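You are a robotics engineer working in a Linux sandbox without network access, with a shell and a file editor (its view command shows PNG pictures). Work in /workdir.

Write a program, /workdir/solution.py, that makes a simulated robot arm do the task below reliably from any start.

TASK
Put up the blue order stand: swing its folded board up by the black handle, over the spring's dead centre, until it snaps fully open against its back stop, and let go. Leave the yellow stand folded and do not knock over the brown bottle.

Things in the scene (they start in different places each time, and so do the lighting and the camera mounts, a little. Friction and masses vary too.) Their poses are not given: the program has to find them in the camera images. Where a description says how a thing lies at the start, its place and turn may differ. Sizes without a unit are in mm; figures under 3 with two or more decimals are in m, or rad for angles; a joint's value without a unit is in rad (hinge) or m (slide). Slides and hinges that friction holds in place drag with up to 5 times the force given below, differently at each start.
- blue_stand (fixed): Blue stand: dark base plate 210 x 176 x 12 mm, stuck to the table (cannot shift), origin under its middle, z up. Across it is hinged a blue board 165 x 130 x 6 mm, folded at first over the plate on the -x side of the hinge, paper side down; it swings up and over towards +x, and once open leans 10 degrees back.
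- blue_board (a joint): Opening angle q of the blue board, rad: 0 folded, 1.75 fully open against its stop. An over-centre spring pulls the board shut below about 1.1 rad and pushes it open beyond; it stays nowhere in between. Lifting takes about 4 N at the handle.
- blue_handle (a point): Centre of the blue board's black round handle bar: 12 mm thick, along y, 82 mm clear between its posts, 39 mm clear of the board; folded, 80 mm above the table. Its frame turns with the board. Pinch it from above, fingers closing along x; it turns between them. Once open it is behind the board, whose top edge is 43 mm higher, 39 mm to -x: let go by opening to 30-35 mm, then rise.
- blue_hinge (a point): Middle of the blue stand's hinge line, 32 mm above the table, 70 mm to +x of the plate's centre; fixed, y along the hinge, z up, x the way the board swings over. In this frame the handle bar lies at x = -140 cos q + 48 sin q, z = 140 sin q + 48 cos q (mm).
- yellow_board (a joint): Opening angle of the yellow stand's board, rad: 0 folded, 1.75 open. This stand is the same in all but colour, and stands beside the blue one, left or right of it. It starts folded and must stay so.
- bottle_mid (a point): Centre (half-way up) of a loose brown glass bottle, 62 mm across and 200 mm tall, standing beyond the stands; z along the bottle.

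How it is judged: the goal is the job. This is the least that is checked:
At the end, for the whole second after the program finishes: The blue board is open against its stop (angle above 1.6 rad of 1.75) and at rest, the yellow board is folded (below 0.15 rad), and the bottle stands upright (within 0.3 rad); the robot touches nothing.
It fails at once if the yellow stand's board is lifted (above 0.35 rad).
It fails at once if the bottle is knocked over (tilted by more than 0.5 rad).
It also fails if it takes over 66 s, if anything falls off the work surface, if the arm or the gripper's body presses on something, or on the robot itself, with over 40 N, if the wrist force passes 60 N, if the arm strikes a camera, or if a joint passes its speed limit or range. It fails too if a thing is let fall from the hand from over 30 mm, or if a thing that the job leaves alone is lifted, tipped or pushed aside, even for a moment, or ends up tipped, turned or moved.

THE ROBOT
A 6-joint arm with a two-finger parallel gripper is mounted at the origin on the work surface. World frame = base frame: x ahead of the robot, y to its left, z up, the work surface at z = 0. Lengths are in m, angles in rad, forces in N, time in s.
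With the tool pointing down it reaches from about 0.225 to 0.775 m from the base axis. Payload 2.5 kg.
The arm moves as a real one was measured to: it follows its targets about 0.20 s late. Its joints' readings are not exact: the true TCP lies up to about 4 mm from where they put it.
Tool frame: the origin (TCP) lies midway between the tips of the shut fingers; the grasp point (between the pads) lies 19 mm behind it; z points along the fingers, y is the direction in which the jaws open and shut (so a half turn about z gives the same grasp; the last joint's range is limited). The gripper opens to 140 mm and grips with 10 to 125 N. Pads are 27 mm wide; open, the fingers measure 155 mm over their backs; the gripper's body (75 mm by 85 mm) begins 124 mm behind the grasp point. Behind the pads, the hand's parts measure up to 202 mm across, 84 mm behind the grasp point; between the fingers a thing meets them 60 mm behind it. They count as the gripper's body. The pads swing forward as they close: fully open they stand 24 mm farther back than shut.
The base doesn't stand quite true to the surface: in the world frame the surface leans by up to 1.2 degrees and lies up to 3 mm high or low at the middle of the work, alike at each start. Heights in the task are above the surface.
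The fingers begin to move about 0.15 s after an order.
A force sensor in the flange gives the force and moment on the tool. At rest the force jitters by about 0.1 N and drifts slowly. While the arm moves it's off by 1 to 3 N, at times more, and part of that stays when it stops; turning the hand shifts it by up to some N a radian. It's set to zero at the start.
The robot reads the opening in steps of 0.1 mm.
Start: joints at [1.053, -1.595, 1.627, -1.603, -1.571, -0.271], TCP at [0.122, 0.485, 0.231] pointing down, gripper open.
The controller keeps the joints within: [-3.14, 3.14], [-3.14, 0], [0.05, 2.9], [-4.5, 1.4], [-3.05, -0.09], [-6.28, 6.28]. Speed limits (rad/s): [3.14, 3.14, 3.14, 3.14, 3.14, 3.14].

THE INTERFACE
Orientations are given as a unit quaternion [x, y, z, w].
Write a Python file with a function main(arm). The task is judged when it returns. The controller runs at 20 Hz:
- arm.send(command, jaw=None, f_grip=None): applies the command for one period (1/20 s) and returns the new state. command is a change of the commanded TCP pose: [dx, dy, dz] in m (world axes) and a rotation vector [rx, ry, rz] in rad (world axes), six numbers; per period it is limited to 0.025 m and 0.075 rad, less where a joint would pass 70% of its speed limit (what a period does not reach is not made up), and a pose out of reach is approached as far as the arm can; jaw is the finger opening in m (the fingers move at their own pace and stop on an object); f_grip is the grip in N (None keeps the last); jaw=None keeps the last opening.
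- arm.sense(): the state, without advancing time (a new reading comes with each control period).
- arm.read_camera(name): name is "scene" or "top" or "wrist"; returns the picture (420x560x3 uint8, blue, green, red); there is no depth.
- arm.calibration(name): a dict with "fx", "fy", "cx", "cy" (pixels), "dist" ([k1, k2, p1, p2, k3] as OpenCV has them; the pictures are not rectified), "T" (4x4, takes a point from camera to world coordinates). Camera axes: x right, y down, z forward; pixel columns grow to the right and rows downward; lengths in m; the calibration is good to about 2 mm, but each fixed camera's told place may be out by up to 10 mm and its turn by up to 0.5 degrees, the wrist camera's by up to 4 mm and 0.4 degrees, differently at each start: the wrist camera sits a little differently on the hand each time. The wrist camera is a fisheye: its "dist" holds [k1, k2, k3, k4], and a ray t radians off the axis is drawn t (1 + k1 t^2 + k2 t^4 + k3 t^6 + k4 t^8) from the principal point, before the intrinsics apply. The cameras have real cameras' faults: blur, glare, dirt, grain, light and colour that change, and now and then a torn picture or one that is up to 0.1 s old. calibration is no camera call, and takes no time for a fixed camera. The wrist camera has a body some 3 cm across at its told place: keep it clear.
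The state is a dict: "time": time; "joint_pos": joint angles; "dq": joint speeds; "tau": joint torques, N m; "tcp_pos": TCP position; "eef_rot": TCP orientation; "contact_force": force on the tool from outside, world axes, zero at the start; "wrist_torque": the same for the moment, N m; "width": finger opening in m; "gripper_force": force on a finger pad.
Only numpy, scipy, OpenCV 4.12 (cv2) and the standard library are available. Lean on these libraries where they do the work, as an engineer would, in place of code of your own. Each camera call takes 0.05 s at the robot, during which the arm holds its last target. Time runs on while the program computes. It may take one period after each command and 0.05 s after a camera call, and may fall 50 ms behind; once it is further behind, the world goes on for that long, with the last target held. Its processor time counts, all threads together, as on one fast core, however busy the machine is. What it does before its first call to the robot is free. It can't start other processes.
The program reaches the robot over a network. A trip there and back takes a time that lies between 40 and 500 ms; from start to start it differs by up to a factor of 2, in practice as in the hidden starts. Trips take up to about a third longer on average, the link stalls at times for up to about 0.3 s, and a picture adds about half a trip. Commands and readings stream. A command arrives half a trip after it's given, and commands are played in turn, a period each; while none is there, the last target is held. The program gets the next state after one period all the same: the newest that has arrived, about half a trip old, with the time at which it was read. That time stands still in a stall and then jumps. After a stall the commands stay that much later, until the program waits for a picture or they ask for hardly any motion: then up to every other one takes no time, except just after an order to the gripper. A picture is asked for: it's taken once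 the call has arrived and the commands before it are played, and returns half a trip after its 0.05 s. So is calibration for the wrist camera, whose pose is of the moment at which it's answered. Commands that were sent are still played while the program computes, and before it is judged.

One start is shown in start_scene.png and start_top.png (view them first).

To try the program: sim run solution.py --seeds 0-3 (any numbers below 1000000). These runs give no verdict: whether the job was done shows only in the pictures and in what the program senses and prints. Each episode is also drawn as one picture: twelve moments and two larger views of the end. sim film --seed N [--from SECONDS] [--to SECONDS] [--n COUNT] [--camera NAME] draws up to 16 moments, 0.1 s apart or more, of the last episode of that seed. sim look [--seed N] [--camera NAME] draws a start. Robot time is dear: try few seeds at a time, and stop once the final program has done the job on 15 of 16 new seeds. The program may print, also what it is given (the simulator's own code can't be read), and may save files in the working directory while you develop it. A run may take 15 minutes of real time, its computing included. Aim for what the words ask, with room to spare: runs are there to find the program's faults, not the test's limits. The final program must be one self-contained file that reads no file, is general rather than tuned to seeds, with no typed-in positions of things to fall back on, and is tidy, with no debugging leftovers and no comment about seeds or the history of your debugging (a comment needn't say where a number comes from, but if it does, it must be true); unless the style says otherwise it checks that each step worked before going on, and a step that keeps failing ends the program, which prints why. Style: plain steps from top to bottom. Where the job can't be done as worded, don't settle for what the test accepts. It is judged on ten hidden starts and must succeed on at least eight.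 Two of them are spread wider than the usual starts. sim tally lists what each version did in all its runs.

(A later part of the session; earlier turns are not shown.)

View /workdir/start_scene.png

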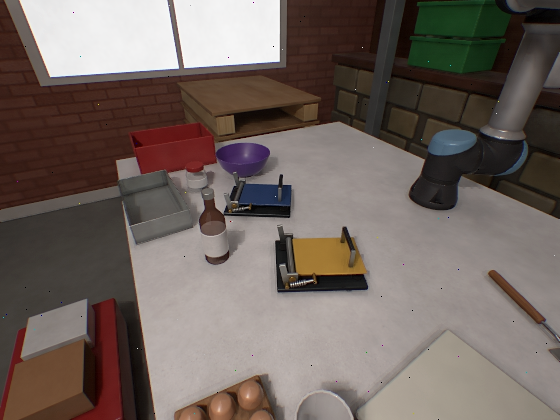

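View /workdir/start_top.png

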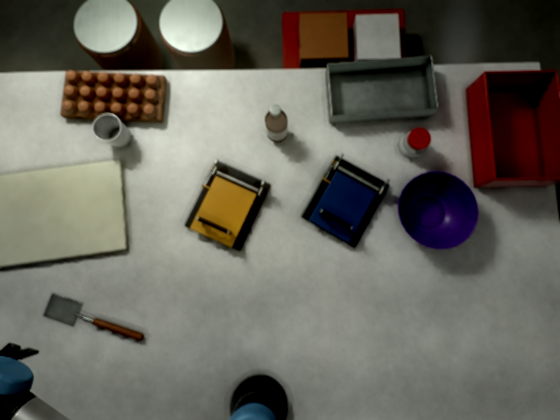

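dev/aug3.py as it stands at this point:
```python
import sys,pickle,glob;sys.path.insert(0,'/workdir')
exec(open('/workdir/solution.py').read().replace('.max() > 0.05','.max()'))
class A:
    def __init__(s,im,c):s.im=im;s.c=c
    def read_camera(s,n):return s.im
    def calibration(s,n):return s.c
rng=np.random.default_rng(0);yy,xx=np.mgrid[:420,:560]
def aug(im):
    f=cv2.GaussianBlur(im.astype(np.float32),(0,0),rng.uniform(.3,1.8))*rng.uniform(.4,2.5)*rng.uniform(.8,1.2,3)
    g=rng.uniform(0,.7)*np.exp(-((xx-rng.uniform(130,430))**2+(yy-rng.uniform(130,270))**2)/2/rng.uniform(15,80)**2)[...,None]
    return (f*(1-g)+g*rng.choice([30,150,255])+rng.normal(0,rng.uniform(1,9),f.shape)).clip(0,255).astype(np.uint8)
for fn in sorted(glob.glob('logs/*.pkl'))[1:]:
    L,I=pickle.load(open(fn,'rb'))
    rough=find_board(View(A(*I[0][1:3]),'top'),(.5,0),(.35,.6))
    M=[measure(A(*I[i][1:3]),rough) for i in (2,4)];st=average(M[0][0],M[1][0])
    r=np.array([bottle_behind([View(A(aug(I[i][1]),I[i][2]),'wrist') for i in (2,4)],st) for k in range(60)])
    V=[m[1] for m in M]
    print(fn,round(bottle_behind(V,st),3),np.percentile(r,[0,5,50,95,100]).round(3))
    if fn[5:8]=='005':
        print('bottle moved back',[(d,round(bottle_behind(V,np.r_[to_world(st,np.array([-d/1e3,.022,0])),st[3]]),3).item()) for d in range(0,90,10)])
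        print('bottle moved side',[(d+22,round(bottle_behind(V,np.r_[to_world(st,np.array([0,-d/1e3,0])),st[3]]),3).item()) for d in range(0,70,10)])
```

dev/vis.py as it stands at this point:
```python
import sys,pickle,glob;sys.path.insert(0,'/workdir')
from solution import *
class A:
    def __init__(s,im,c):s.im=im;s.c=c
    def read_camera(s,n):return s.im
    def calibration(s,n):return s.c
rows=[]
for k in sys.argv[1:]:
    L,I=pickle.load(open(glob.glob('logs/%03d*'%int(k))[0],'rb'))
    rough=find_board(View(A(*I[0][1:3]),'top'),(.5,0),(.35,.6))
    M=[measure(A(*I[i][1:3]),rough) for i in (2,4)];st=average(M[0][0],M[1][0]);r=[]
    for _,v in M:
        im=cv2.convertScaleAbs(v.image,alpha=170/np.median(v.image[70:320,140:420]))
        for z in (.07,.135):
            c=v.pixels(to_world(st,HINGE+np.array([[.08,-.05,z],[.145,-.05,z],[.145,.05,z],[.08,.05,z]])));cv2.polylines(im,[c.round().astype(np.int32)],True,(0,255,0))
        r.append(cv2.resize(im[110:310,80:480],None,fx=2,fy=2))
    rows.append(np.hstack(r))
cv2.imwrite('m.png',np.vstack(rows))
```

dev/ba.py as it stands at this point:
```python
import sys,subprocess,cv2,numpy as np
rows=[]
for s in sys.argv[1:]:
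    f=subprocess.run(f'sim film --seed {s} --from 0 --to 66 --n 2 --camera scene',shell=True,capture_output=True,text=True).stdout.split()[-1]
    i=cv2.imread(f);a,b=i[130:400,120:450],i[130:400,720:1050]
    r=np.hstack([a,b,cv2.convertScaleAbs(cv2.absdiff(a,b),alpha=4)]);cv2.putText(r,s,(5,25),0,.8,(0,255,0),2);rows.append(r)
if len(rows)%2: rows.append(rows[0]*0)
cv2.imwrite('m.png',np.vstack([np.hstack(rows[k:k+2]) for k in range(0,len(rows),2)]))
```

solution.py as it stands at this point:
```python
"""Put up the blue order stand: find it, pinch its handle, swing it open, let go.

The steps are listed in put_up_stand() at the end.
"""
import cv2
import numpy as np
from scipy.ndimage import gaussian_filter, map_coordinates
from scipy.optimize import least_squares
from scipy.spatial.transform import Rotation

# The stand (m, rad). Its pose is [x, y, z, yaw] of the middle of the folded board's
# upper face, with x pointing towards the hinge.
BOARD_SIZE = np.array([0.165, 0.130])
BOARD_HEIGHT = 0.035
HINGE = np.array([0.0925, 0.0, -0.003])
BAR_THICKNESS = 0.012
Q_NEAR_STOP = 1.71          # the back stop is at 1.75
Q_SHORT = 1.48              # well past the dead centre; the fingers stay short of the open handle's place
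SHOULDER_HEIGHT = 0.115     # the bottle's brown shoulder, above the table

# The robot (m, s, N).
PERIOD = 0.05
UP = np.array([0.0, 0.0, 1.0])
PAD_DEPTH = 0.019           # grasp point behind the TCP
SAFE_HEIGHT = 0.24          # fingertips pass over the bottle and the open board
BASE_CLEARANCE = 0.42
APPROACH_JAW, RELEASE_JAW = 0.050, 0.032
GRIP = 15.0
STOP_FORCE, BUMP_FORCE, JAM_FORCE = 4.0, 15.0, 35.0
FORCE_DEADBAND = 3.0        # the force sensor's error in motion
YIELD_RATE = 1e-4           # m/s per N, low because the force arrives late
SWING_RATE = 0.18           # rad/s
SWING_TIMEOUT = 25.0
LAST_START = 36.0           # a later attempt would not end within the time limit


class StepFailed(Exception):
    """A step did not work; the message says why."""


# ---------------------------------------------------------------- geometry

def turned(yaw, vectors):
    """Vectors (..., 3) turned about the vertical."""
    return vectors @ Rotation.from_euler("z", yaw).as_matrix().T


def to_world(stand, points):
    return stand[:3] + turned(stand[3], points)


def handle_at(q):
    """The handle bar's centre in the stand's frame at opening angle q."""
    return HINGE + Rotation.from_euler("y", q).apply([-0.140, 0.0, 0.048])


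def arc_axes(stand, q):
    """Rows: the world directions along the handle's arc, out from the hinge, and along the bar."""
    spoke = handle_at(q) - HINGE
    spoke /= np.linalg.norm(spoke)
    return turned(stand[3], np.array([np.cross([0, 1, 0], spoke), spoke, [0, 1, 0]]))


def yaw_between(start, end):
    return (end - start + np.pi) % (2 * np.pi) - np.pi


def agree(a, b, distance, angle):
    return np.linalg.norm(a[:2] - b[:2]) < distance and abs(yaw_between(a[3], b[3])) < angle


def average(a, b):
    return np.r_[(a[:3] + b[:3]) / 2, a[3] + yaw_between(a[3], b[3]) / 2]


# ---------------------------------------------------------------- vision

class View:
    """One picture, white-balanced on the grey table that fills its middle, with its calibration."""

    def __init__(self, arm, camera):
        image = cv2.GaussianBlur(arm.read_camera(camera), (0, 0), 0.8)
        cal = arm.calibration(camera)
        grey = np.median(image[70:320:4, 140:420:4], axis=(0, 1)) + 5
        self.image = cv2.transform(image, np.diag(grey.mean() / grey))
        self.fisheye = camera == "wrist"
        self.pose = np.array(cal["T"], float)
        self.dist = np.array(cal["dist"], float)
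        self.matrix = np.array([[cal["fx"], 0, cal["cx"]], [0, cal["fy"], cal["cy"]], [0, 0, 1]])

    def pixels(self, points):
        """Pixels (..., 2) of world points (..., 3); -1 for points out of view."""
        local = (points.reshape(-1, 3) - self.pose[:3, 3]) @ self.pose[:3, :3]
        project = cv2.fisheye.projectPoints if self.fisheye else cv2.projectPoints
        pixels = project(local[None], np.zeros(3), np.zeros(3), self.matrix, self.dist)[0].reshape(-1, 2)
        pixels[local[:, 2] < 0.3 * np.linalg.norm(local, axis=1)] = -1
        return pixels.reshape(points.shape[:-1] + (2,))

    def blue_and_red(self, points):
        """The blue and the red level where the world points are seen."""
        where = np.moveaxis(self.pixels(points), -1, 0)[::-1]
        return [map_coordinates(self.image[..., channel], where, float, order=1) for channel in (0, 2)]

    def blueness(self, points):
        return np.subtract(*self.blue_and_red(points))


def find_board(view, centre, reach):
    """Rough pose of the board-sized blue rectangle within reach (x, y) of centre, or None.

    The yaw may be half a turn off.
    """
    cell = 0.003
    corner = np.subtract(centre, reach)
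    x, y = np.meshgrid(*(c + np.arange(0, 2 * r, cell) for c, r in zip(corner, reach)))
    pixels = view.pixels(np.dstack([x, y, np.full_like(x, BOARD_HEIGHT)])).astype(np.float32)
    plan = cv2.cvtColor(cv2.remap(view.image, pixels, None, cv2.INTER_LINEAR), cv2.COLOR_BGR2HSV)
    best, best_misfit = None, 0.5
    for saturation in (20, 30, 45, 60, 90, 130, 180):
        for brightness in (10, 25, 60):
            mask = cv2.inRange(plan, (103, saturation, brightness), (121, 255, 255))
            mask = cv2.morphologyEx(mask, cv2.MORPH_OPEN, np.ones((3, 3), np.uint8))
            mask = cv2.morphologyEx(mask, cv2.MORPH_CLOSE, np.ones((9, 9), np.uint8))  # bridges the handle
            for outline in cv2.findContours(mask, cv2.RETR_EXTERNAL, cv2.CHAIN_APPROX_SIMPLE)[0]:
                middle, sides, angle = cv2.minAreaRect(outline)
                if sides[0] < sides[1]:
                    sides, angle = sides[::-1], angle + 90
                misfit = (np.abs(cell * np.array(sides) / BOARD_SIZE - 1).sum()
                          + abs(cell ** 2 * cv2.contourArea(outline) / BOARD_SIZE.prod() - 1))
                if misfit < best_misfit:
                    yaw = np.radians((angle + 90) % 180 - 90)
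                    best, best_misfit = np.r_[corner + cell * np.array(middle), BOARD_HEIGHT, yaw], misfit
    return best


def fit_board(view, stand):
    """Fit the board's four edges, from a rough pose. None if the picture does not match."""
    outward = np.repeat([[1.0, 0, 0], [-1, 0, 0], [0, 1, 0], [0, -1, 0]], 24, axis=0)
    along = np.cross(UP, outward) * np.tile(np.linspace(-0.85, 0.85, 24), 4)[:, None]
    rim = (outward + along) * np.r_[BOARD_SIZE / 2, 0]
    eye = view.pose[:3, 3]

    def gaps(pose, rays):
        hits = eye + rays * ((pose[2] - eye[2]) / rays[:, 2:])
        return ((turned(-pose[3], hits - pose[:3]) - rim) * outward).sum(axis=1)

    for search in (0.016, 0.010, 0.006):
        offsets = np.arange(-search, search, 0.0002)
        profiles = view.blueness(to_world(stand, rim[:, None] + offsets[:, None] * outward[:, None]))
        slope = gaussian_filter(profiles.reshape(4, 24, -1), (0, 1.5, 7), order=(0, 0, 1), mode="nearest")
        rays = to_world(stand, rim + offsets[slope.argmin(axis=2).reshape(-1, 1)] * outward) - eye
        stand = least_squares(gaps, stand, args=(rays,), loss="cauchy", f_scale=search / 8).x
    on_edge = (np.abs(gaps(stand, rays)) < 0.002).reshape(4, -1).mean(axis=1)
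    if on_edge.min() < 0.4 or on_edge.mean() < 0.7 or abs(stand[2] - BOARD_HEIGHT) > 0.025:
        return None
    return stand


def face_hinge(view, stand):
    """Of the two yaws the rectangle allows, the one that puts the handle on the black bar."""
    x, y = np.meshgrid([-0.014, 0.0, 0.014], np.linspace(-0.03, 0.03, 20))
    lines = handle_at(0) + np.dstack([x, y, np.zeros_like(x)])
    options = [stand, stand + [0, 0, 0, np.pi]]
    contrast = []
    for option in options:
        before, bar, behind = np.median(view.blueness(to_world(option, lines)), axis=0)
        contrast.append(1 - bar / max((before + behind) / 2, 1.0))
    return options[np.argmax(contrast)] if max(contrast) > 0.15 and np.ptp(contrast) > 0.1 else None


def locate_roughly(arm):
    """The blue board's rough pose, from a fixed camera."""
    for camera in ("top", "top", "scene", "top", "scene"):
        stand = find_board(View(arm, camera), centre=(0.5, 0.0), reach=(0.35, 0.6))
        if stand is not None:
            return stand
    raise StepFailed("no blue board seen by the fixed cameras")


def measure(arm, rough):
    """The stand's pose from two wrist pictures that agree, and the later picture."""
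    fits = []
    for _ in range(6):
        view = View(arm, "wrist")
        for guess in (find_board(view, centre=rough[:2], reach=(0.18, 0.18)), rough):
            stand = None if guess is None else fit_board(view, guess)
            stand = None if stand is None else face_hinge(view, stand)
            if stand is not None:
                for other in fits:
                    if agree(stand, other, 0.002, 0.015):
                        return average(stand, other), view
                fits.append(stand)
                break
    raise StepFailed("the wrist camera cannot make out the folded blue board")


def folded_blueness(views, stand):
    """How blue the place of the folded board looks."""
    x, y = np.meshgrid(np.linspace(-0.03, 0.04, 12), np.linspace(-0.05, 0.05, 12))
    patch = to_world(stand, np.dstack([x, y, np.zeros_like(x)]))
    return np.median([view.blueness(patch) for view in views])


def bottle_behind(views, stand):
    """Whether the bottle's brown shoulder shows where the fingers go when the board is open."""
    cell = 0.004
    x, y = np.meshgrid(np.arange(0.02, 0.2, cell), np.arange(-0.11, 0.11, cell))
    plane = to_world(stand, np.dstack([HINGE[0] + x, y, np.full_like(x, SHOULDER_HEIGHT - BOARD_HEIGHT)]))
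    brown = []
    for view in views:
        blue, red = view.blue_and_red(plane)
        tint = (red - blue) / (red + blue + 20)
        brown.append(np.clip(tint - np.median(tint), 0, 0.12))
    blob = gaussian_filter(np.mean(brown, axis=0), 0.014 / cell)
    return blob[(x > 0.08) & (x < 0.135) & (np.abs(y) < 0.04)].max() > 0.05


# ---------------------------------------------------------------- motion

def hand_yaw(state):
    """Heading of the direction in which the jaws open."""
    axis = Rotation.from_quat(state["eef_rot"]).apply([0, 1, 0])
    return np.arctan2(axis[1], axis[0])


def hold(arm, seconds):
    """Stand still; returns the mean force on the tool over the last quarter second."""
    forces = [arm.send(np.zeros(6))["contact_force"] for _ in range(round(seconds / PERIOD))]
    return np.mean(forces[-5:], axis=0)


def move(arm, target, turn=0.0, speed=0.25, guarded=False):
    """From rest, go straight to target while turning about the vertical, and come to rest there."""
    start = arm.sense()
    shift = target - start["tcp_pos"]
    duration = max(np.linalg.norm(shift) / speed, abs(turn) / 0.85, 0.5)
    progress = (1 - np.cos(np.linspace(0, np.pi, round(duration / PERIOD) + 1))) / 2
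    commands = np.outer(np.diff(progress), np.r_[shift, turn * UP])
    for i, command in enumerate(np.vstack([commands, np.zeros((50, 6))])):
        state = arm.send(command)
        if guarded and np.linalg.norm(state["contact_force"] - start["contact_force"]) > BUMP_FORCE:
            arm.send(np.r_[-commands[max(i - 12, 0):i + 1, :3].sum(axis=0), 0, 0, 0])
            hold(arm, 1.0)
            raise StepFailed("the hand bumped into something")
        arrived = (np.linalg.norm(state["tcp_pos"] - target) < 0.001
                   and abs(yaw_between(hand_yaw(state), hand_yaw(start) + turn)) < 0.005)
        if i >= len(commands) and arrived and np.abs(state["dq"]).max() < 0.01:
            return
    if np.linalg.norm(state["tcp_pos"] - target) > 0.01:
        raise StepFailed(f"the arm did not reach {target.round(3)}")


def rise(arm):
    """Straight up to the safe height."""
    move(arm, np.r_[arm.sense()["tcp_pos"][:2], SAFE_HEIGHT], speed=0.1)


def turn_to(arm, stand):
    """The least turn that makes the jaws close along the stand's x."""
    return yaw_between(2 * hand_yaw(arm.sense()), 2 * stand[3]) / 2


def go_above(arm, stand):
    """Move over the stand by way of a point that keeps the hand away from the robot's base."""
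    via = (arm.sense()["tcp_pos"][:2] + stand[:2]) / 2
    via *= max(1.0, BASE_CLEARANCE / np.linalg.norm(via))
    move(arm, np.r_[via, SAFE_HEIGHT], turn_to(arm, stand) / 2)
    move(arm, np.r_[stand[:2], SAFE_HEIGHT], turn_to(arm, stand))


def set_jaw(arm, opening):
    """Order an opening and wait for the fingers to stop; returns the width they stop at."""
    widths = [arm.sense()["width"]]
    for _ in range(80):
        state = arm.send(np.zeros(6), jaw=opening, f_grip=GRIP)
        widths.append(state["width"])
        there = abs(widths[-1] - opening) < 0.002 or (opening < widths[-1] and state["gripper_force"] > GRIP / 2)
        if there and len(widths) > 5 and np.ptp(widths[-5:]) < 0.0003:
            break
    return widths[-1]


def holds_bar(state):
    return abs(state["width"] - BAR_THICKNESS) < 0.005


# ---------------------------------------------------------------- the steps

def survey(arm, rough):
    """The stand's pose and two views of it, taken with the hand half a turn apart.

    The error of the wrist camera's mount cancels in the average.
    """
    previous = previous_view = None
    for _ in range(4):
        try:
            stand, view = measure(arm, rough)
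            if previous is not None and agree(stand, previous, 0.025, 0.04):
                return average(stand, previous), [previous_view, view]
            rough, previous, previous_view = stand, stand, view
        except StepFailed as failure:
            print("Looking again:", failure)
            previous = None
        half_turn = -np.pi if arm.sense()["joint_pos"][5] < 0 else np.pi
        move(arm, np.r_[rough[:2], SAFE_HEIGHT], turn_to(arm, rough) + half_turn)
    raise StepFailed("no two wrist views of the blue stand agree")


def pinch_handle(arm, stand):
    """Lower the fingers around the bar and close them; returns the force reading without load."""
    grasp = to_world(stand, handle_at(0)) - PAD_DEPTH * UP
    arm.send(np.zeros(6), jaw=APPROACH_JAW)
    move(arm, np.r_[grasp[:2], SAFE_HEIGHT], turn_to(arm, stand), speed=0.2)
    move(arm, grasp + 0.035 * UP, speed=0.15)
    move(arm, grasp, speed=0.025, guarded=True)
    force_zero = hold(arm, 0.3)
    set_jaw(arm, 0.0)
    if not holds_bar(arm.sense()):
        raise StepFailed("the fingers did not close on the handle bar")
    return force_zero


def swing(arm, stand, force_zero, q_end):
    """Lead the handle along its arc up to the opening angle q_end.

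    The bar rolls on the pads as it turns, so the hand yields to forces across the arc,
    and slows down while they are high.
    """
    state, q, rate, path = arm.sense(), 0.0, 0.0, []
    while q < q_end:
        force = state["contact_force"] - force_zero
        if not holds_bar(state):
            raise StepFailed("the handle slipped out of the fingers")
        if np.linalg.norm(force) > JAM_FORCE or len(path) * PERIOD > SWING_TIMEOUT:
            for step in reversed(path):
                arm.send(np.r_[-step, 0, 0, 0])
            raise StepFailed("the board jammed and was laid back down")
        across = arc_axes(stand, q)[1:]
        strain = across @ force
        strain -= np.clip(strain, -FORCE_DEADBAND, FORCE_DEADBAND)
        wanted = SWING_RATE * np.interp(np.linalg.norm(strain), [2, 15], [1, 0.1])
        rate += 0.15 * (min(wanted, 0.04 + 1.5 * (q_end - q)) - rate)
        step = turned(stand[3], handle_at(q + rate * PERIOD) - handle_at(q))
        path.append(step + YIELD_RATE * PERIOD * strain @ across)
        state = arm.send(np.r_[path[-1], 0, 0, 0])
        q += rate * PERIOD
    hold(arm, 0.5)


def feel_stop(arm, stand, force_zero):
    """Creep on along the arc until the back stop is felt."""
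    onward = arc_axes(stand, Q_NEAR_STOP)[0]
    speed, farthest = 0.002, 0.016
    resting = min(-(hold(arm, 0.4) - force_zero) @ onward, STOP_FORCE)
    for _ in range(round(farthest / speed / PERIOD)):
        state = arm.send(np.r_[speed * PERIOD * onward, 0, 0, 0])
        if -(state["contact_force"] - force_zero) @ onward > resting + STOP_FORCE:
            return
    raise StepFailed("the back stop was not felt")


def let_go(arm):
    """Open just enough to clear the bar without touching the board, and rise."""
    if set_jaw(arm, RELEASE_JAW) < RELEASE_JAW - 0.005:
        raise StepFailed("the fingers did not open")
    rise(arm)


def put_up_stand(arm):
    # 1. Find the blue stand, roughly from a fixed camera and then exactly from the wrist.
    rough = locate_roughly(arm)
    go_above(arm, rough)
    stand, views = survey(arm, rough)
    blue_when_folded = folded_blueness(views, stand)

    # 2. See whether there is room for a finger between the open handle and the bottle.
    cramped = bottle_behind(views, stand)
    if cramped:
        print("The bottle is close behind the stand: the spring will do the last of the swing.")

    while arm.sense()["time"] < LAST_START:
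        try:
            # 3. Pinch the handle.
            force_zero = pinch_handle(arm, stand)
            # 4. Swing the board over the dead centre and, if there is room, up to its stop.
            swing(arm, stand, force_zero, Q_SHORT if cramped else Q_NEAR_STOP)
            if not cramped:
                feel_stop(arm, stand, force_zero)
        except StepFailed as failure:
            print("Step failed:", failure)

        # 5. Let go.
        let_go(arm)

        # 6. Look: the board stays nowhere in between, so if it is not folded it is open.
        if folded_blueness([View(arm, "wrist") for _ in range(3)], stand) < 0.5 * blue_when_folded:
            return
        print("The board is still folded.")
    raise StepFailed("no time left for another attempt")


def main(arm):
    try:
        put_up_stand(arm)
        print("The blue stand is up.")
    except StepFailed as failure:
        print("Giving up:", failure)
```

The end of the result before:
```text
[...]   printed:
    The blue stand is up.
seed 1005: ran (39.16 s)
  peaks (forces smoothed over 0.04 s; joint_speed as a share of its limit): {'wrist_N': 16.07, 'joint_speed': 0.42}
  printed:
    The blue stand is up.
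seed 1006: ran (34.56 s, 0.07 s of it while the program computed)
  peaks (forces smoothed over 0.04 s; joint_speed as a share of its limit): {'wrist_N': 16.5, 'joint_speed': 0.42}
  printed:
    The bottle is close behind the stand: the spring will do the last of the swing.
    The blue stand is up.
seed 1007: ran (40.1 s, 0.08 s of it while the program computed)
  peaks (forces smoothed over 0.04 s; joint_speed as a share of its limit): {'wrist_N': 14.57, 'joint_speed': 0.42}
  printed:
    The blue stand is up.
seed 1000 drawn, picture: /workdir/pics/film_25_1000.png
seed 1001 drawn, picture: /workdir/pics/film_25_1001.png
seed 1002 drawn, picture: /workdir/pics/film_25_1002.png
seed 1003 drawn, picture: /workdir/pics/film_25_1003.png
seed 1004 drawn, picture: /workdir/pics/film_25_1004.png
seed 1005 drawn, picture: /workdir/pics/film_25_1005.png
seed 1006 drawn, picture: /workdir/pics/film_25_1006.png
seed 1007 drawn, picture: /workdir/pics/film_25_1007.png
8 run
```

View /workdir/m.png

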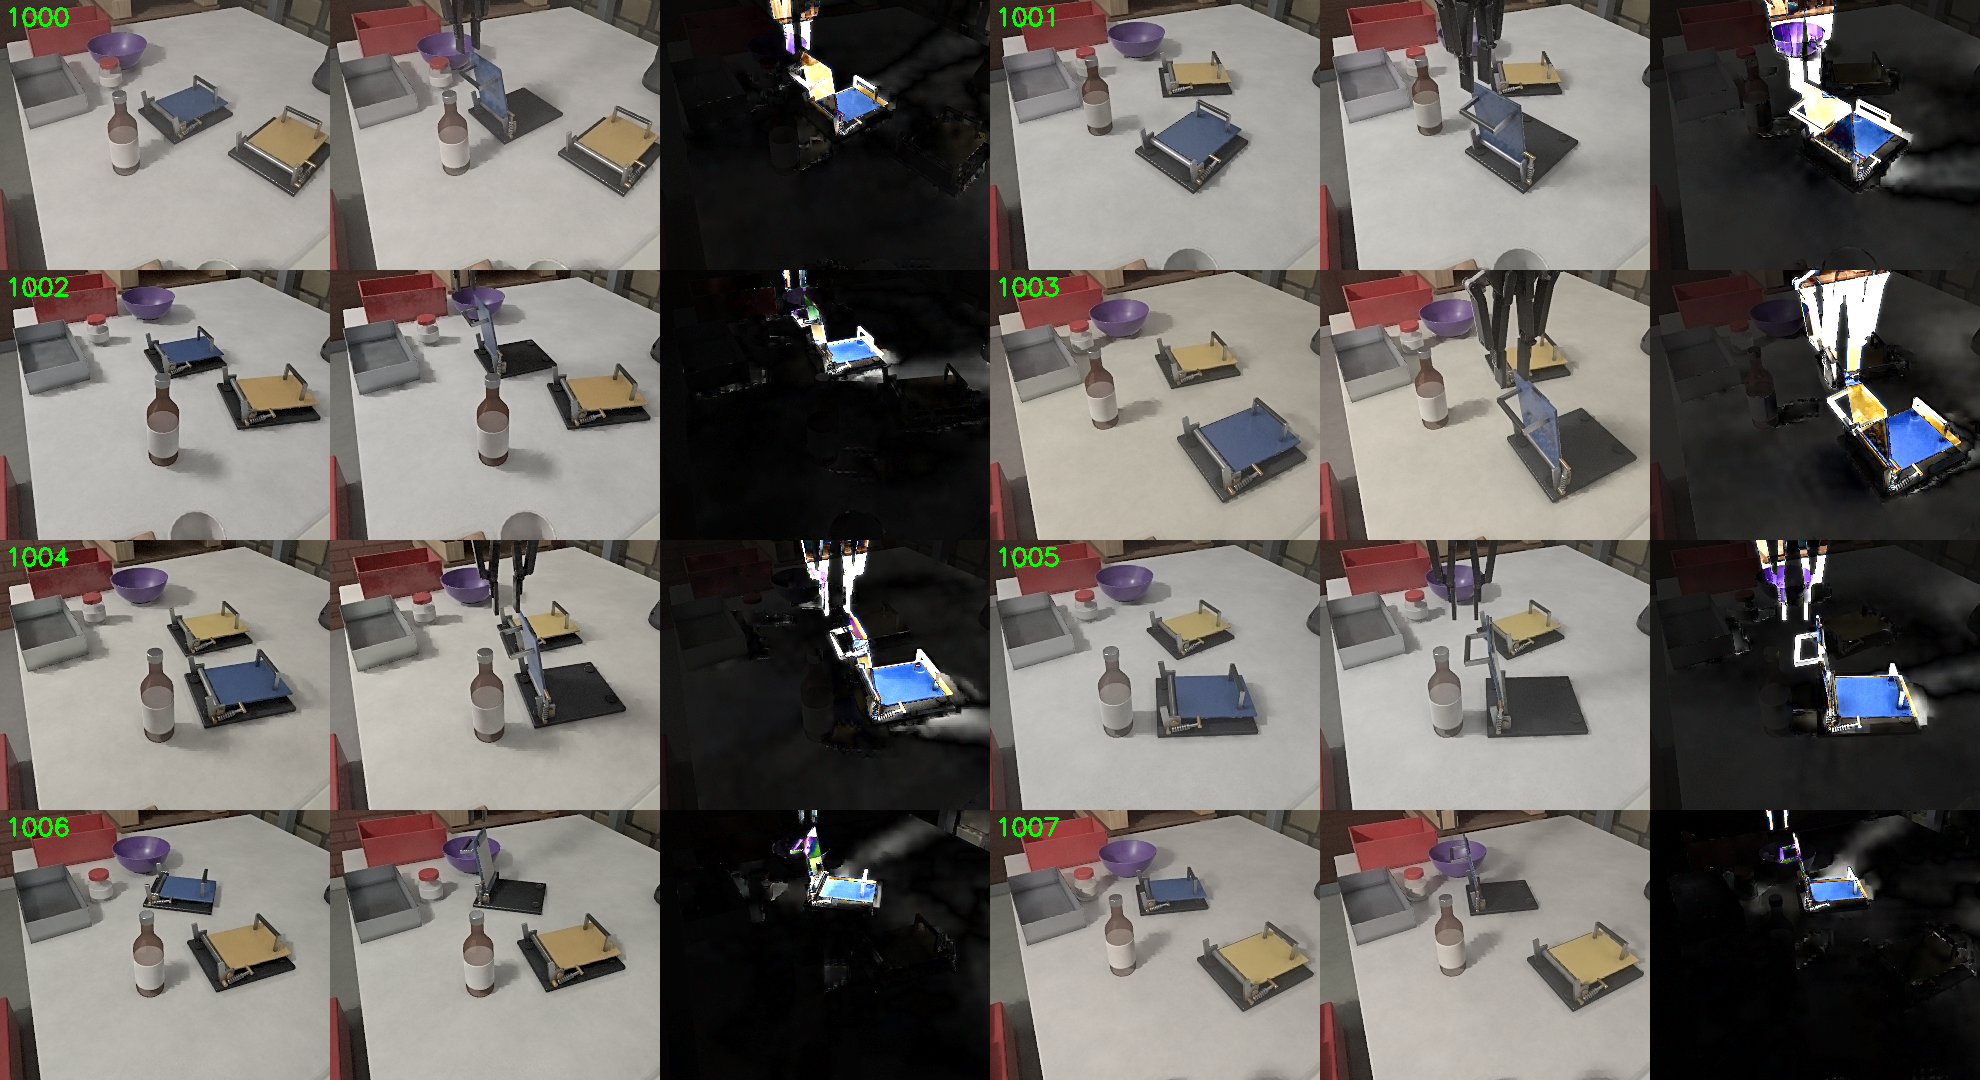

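```bash
cd /workdir; cp solution.py dev/prev.py; python3 - <<'E'
s=open('solution.py').read()
s=s.replace('''        brown.append(np.clip(tint - np.median(tint), 0, 0.12))
''','''        vivid = maximum_filter(red - blue > 0.5 * np.median(red), 3)  # red or orange, not brown
        brown.append(np.clip(tint - np.median(tint), 0, 0.12) * ~vivid)
''').replace("gaussian_filter, map_coordinates","gaussian_filter, map_coordinates, maximum_filter")
open('solution.py','w').write(s)
t=open('dev/aug3.py').read()
t+='''    if fn[5:8] in ('001','002'):
        v=V[1];h=cv2.cvtColor(v.image,cv2.COLOR_BGR2HSV);m=cv2.blur((cv2.inRange(h,(0,130,50),(6,255,255))|cv2.inRange(h,(174,130,50),(180,255,255))),(15,15))
        x,y=np.meshgrid(np.arange(.55,.78,.003),np.arange(-.48,-.3,.003));P=np.dstack([x,y,x*0+.11]);u=v.pixels(P)
        p=P.reshape(-1,3)[map_coordinates(m,[u[...,1],u[...,0]],order=1).argmax()]
        s2=st.copy();s2[:2]=p[:2]-turned(st[3],np.array([.2,0,0]))[:2];print('   jar in the zone',p.round(2),round(bottle_behind(V,s2),3))
'''
open('dev/aug3.py','w').write(t);open('dev/aug4.py','w').write(t.replace('/workdir/solution.py','/workdir/dev/prev.py'))
E
python3 dev/aug4.py | grep -v moved; echo; python3 dev/aug3.py
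```

```text
logs/001_540.pkl 0.006 [0.002 0.004 0.007 0.016 0.019]
   jar in the zone [ 0.68 -0.38  0.11] 0.11
logs/002_901.pkl 0.006 [0.003 0.005 0.011 0.041 0.047]
   jar in the zone [ 0.73 -0.41  0.11] 0.109
logs/003_75.pkl 0.005 [0.    0.003 0.007 0.03  0.038]
logs/004_689.pkl 0.037 [0.014 0.018 0.036 0.044 0.054]
logs/005_849.pkl 0.111 [0.052 0.071 0.101 0.112 0.113]
logs/006_519.pkl 0.113 [0.053 0.066 0.108 0.113 0.114]
logs/007_211.pkl 0.013 [0.002 0.006 0.011 0.016 0.022]
logs/008_95.pkl 0.003 [0.    0.    0.003 0.009 0.016]
logs/009_849.pkl 0.111 [0.071 0.079 0.104 0.113 0.115]
logs/010_931.pkl 0.082 [0.016 0.035 0.069 0.085 0.095]
logs/011_68.pkl 0.057 [0.029 0.031 0.054 0.06  0.062]
logs/012_49.pkl 0.039 [0.021 0.027 0.039 0.043 0.051]

logs/001_540.pkl 0.006 [0.002 0.004 0.007 0.016 0.019]
   jar in the zone [ 0.68 -0.38  0.11] 0.013
logs/002_901.pkl 0.006 [0.003 0.005 0.011 0.041 0.047]
   jar in the zone [ 0.73 -0.41  0.11] 0.019
logs/003_75.pkl 0.005 [0.    0.003 0.007 0.03  0.038]
logs/004_689.pkl 0.037 [0.014 0.018 0.036 0.044 0.054]
logs/005_849.pkl 0.111 [0.052 0.071 0.101 0.112 0.113]
bottle moved back [(0, 0.111), (10, 0.111), (20, 0.111), (30, 0.11), (40, 0.105), (50, 0.091), (60, 0.068), (70, 0.042), (80, 0.024)]
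bottle moved side [(22, 0.111), (32, 0.11), (42, 0.109), (52, 0.099), (62, 0.075), (72, 0.045), (82, 0.023)]
logs/006_519.pkl 0.113 [0.053 0.066 0.108 0.113 0.114]
logs/007_211.pkl 0.013 [0.002 0.006 0.011 0.016 0.022]
logs/008_95.pkl 0.003 [0.    0.    0.003 0.009 0.016]
logs/009_849.pkl 0.111 [0.071 0.079 0.104 0.113 0.115]
logs/010_931.pkl 0.082 [0.016 0.035 0.069 0.085 0.095]
logs/011_68.pkl 0.057 [0.029 0.031 0.054 0.06  0.062]
logs/012_49.pkl 0.039 [0.021 0.027 0.039 0.043 0.051]
```

```bash
cd /workdir; python3 dev/vis.py 10 11 12
```

View /workdir/m.png

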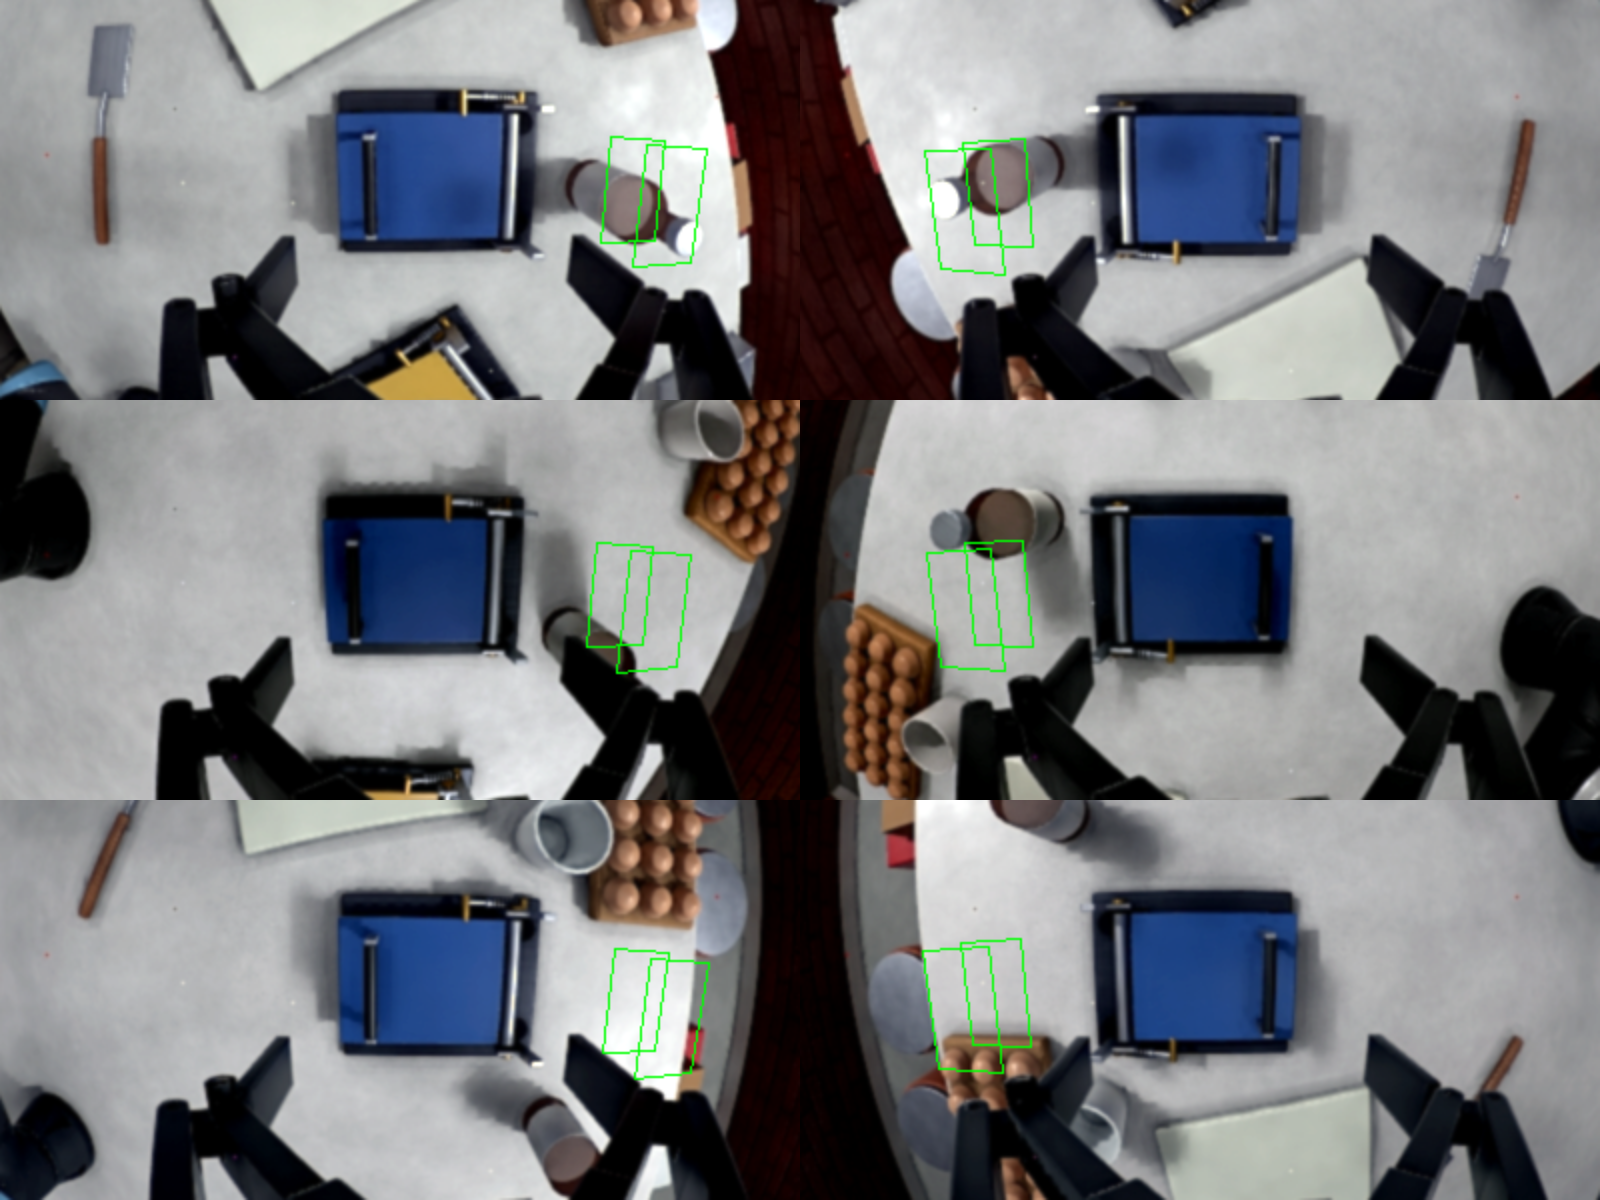

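```bash
cd /workdir; python3 - <<'E'
s=open('solution.py').read()
a=s.index("    def blue_and_red");b=s.index("def find_board")
s=s[:a]+'''    def colours(self, points):
        """The blue, green and red levels where the world points are seen."""
        where = np.moveaxis(self.pixels(points), -1, 0)[::-1]
        return [map_coordinates(channel, where, float, order=1) for channel in cv2.split(self.image)]

    def blueness(self, points):
        blue, _, red = self.colours(points)
        return blue - red


'''+s[b:]
s=s.replace('''        blue, red = view.blue_and_red(plane)
        tint = (red - blue) / (red + blue + 20)
''','''        blue, green, red = view.colours(plane)
        tint = (red - green) / (red + green + 20)
''').replace("0, 0.12) * ~vivid","0, 0.08) * ~vivid")
open('solution.py','w').write(s)
E
python3 dev/aug3.py
```

```text
logs/001_540.pkl 0.003 [0.002 0.004 0.007 0.014 0.015]
   jar in the zone [ 0.68 -0.38  0.11] 0.012
logs/002_901.pkl 0.008 [0.    0.004 0.008 0.018 0.027]
   jar in the zone [ 0.73 -0.41  0.11] 0.011
logs/003_75.pkl 0.002 [0.001 0.001 0.005 0.026 0.03 ]
logs/004_689.pkl 0.022 [0.012 0.015 0.021 0.03  0.034]
logs/005_849.pkl 0.076 [0.036 0.048 0.068 0.075 0.077]
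bottle moved back [(0, 0.076), (10, 0.076), (20, 0.076), (30, 0.076), (40, 0.072), (50, 0.063), (60, 0.048), (70, 0.031), (80, 0.019)]
bottle moved side [(22, 0.076), (32, 0.076), (42, 0.075), (52, 0.068), (62, 0.052), (72, 0.031), (82, 0.015)]
logs/006_519.pkl 0.075 [0.04  0.047 0.068 0.075 0.076]
logs/007_211.pkl 0.001 [0.    0.001 0.004 0.014 0.045]
logs/008_95.pkl 0.003 [0.    0.    0.003 0.008 0.034]
logs/009_849.pkl 0.076 [0.039 0.053 0.07  0.076 0.078]
logs/010_931.pkl 0.065 [0.038 0.043 0.061 0.07  0.076]
logs/011_68.pkl 0.035 [0.013 0.019 0.033 0.037 0.043]
logs/012_49.pkl 0.026 [0.006 0.015 0.026 0.029 0.036]
```

```bash
cd /workdir; sed -i 's/\.max() > 0\.05$/.max() > 0.03/' solution.py; grep -n "max() > 0.0" solution.py; sim run solution.py --seeds 2000-2007 | grep -v drawn; python3 dev/ba.py $(seq 2000 2007)
```

View /workdir/m.png

```text
217:    return blob[(x > 0.08) & (x < 0.135) & (np.abs(y) < 0.04)].max() > 0.03
seed 2000: ran (39.33 s, 0.07 s of it while the program computed)
  peaks (forces smoothed over 0.04 s; joint_speed as a share of its limit): {'wrist_N': 16.57, 'joint_speed': 0.42}
  printed:
    The blue stand is up.
seed 2001: ran (39.93 s, 0.08 s of it while the program computed)
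  peaks (forces smoothed over 0.04 s; joint_speed as a share of its limit): {'wrist_N': 13.47, 'joint_speed': 0.42}
  printed:
    The blue stand is up.
seed 2002: ran (42.47 s, 0.07 s of it while the program computed)
  peaks (forces smoothed over 0.04 s; joint_speed as a share of its limit): {'wrist_N': 17.02, 'joint_speed': 0.42}
  printed:
    The blue stand is up.
seed 2003: ran (33.62 s, 0.07 s of it while the program computed)
  peaks (forces smoothed over 0.04 s; joint_speed as a share of its limit): {'wrist_N': 13.09, 'joint_speed': 0.42}
  printed:
    The bottle is close behind the stand: the spring will do the last of the swing.
    The blue stand is up.
seed 2004: ran (41.17 s, 0.05 s of it while the program computed)
  peaks (forces smoothed over 0.04 s; joint_speed as a share of its limit): {'wrist_N': 14.68, 'joint_speed': 0.42}
  printed:
    The blue stand is up.
seed 2005: ran (35.8 s)
  peaks (forces smoothed over 0.04 s; joint_speed as a share of its limit): {'wrist_N': 16.43, 'joint_speed': 0.43}
  printed:
    The bottle is close behind the stand: the spring will do the last of the swing.
    The blue stand is up.
seed 2006: ran (33.7 s, 0.05 s of it while the program computed)
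  peaks (forces smoothed over 0.04 s; joint_speed as a share of its limit): {'wrist_N': 15.06, 'joint_speed': 0.42}
  printed:
    The bottle is close behind the stand: the spring will do the last of the swing.
    The blue stand is up.
seed 2007: ran (39.82 s, 0.05 s of it while the program computed)
  peaks (forces smoothed over 0.04 s; joint_speed as a share of its limit): {'wrist_N': 14.14, 'joint_speed': 0.42}
  printed:
    The blue stand is up.
8 run
```

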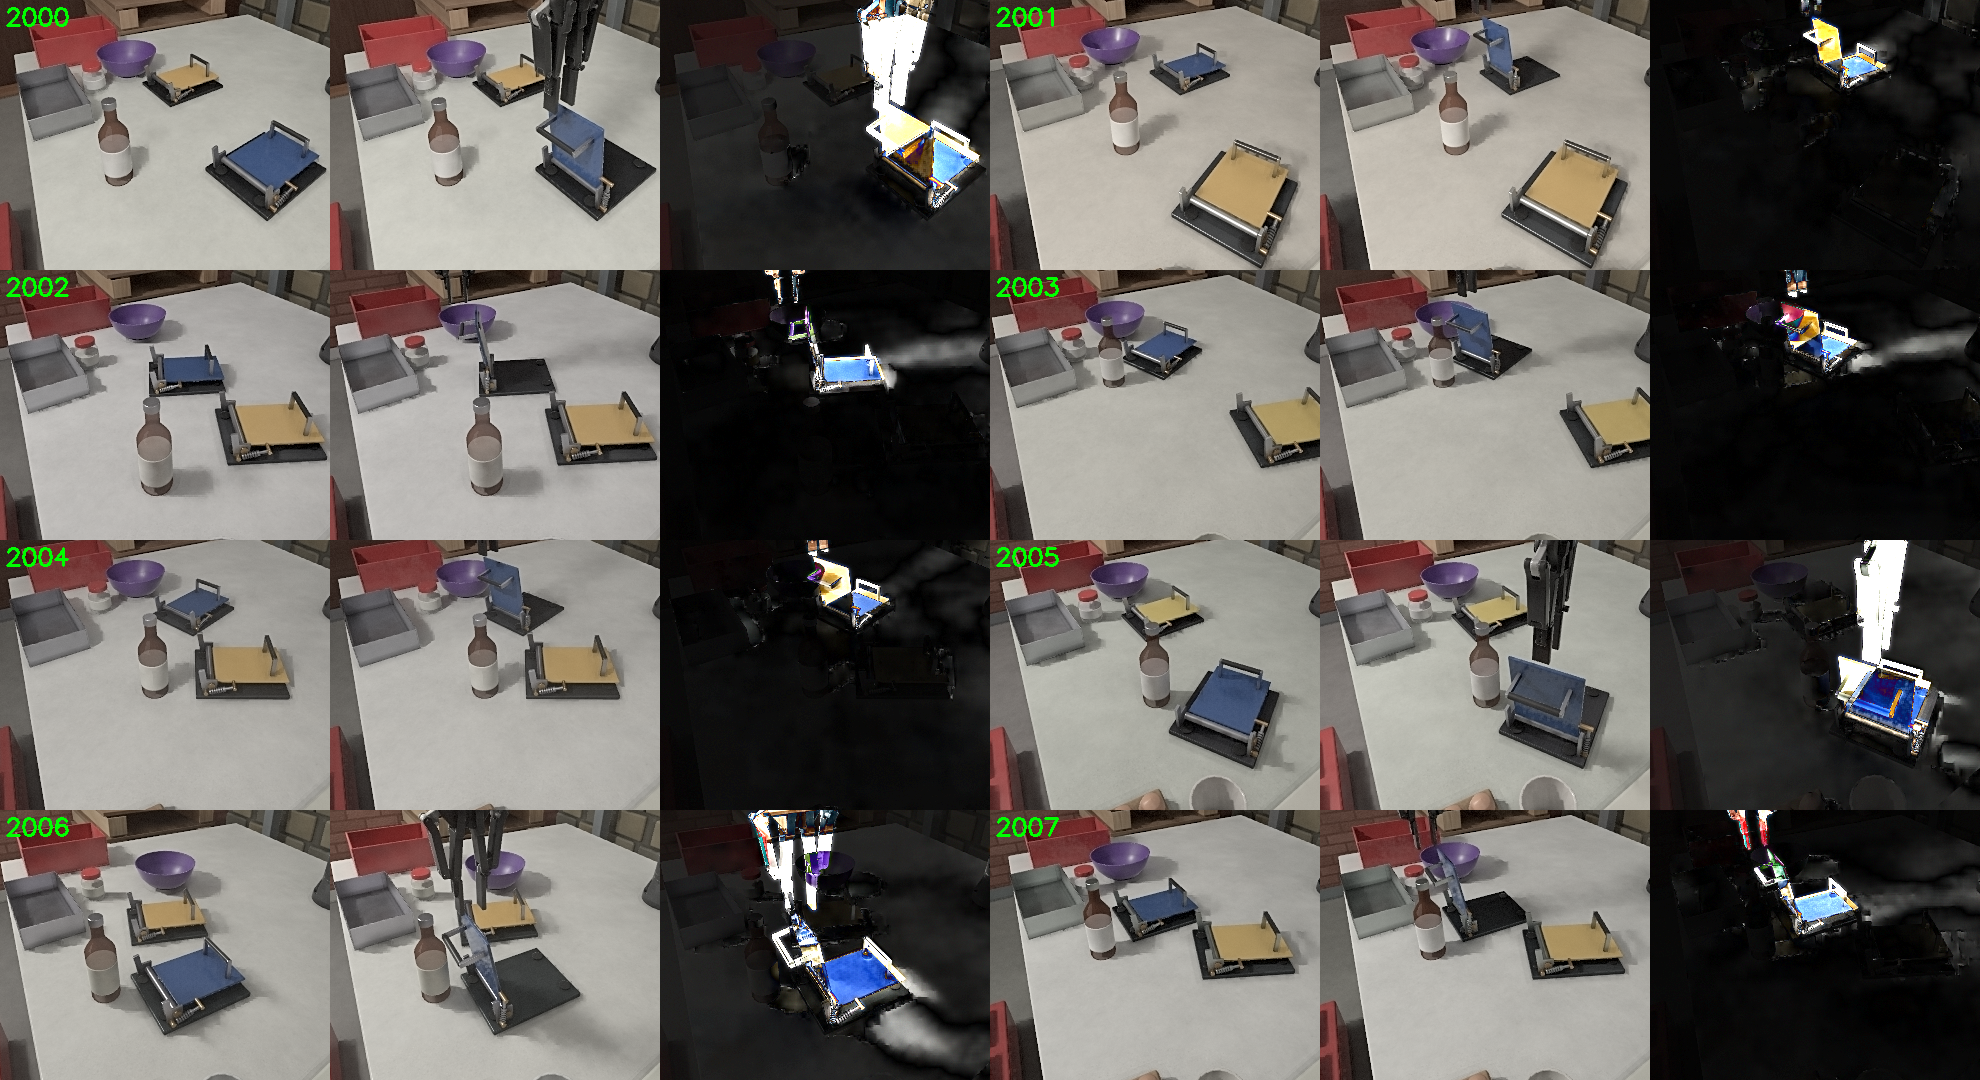

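```bash
cd /workdir; sim run solution.py --seeds 2008-2015 | grep -v drawn; python3 dev/ba.py $(seq 2008 2015); sim tally
```

View /workdir/m.png

```text
seed 2008: ran (33.45 s, 0.07 s of it while the program computed)
  peaks (forces smoothed over 0.04 s; joint_speed as a share of its limit): {'wrist_N': 15.5, 'joint_speed': 0.42}
  printed:
    The bottle is close behind the stand: the spring will do the last of the swing.
    The blue stand is up.
seed 2009: ran (37.54 s, 0.07 s of it while the program computed)
  peaks (forces smoothed over 0.04 s; joint_speed as a share of its limit): {'wrist_N': 15.21, 'joint_speed': 0.42}
  printed:
    The blue stand is up.
seed 2010: ran (38.58 s, 0.08 s of it while the program computed)
  peaks (forces smoothed over 0.04 s; joint_speed as a share of its limit): {'wrist_N': 15.05, 'joint_speed': 0.42}
  printed:
    The blue stand is up.
seed 2011: ran (38.88 s, 0.07 s of it while the program computed)
  peaks (forces smoothed over 0.04 s; joint_speed as a share of its limit): {'wrist_N': 14.98, 'joint_speed': 0.42}
  printed:
    The blue stand is up.
seed 2012: ran (38.75 s, 0.05 s of it while the program computed)
  peaks (forces smoothed over 0.04 s; joint_speed as a share of its limit): {'wrist_N': 16.4, 'joint_speed': 0.42}
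  printed:
    The blue stand is up.
seed 2013: ran (38.18 s)
  peaks (forces smoothed over 0.04 s; joint_speed as a share of its limit): {'wrist_N': 12.97, 'joint_speed': 0.42}
  printed:
    The blue stand is up.
seed 2014: ran (32.3 s, 0.07 s of it while the program computed)
  peaks (forces smoothed over 0.04 s; joint_speed as a share of its limit): {'wrist_N': 15.3, 'joint_speed': 0.42}
  printed:
    The bottle is close behind the stand: the spring will do the last of the swing.
    The blue stand is up.
seed 2015: ran (36.06 s, 0.05 s of it while the program computed)
  peaks (forces smoothed over 0.04 s; joint_speed as a share of its limit): {'wrist_N': 15.27, 'joint_speed': 0.42}
  printed:
    The bottle is close behind the stand: the spring will do the last of the swing.
    The blue stand is up.
8 run
version 1, dev/dump.py: 1 runs, on seeds 1; peak wrist force 0 N, highest fall 0 mm, largest shift of a thing to be left alone 0 mm
version 2, dev/collect.py: 3 runs, on seeds 1,8,11; peak wrist force 1 N, highest fall 0 mm, largest shift of a thing to be left alone 0 mm
version 3, dev/logged.py: 1 runs, on seeds 1; peak wrist force 27 N, highest fall 0 mm, largest shift of a thing to be left alone 0 mm
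version 4, dev/logged.py: 3 runs, on seeds 1,3,8; peak wrist force 18 N, highest fall 0 mm, largest shift of a thing to be left alone 0 mm
version 5, dev/logged.py: 5 runs, on seeds 21,32-33,35,38; peak wrist force 15 N, highest fall 0 mm, largest shift of a thing to be left alone 0 mm
version 6, dev/logged.py: 4 runs, on seeds 32,125,127,140; peak wrist force 16 N, highest fall 0 mm, largest shift of a thing to be left alone 0 mm
version 7, solution.py: 8 runs, on seeds 1000-1007; peak wrist force 17 N, highest fall 0 mm, largest shift of a thing to be left alone 0 mm
version 8, solution.py as it stands: 16 runs, on seeds 2000-2015; peak wrist force 17 N, highest fall 0 mm, largest shift of a thing to be left alone 0 mm
```

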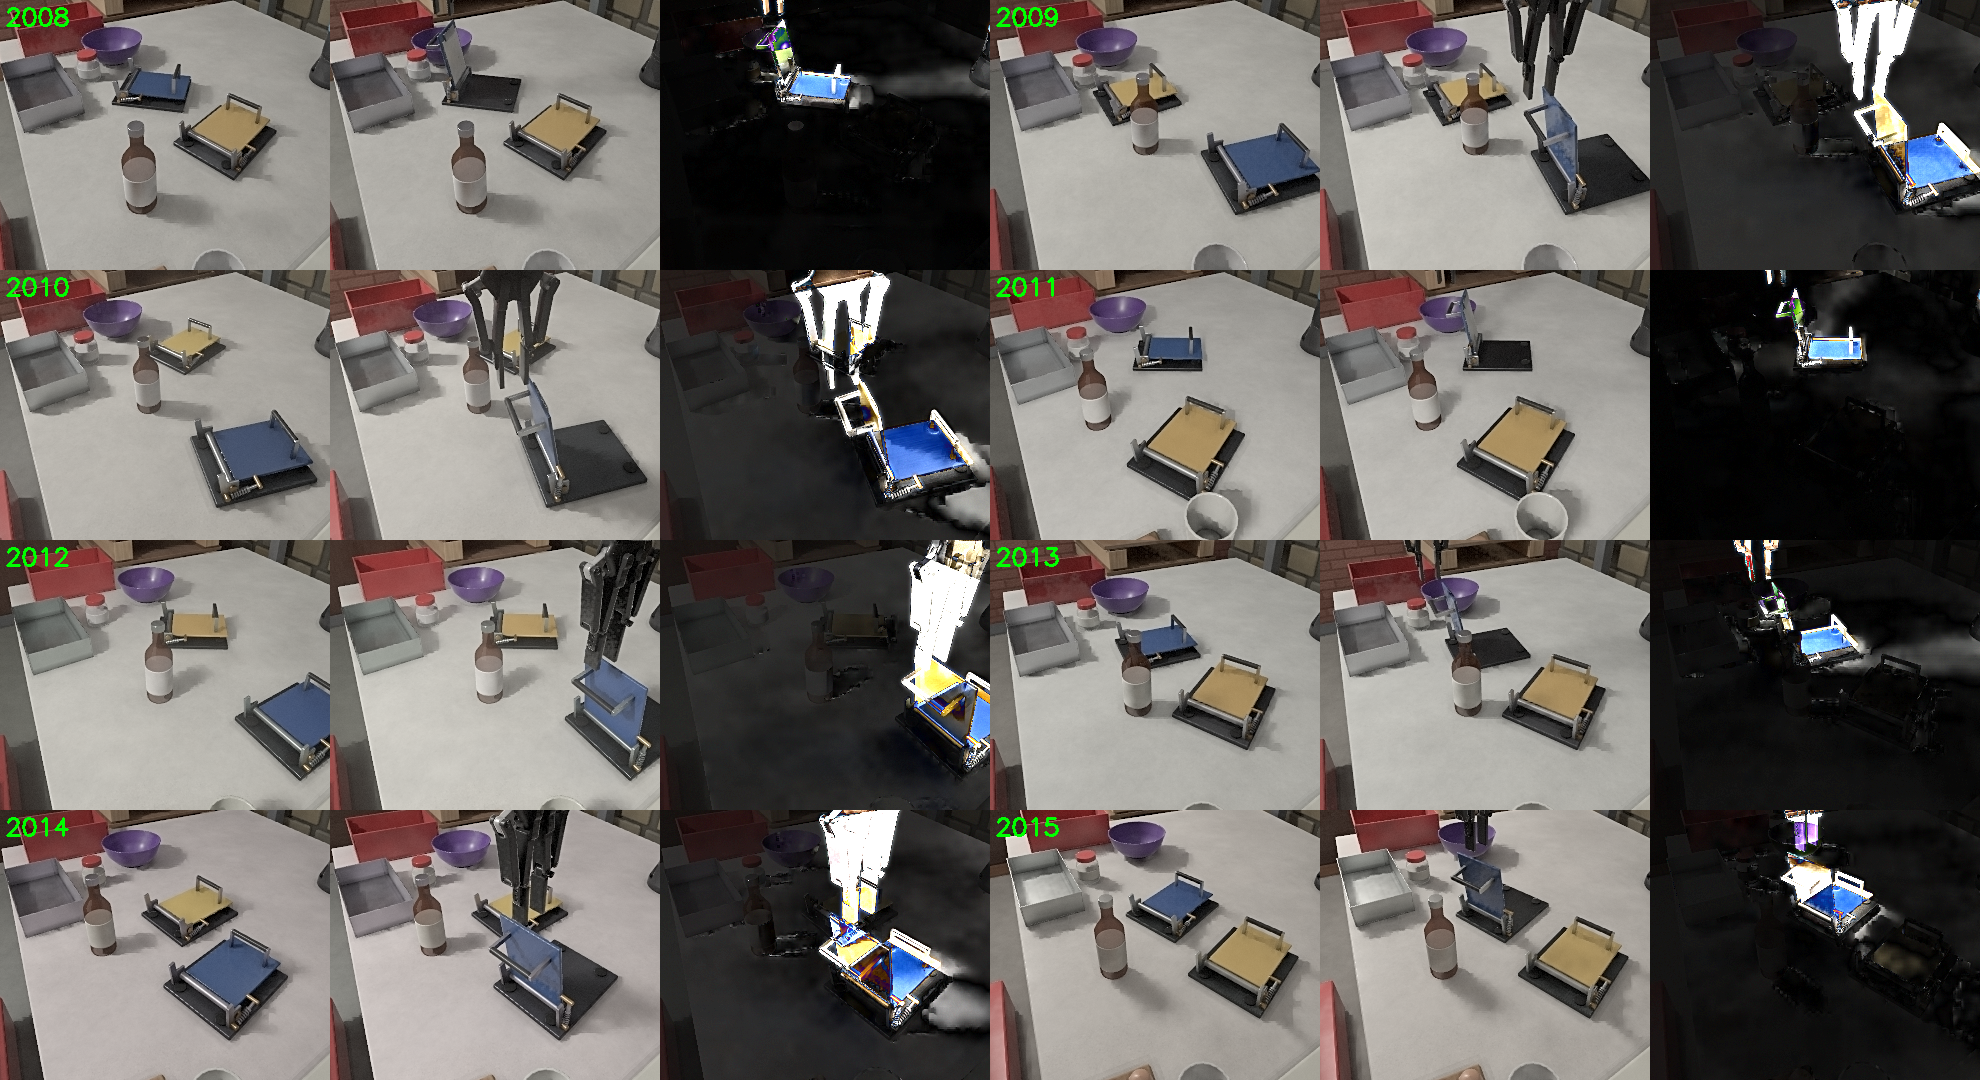

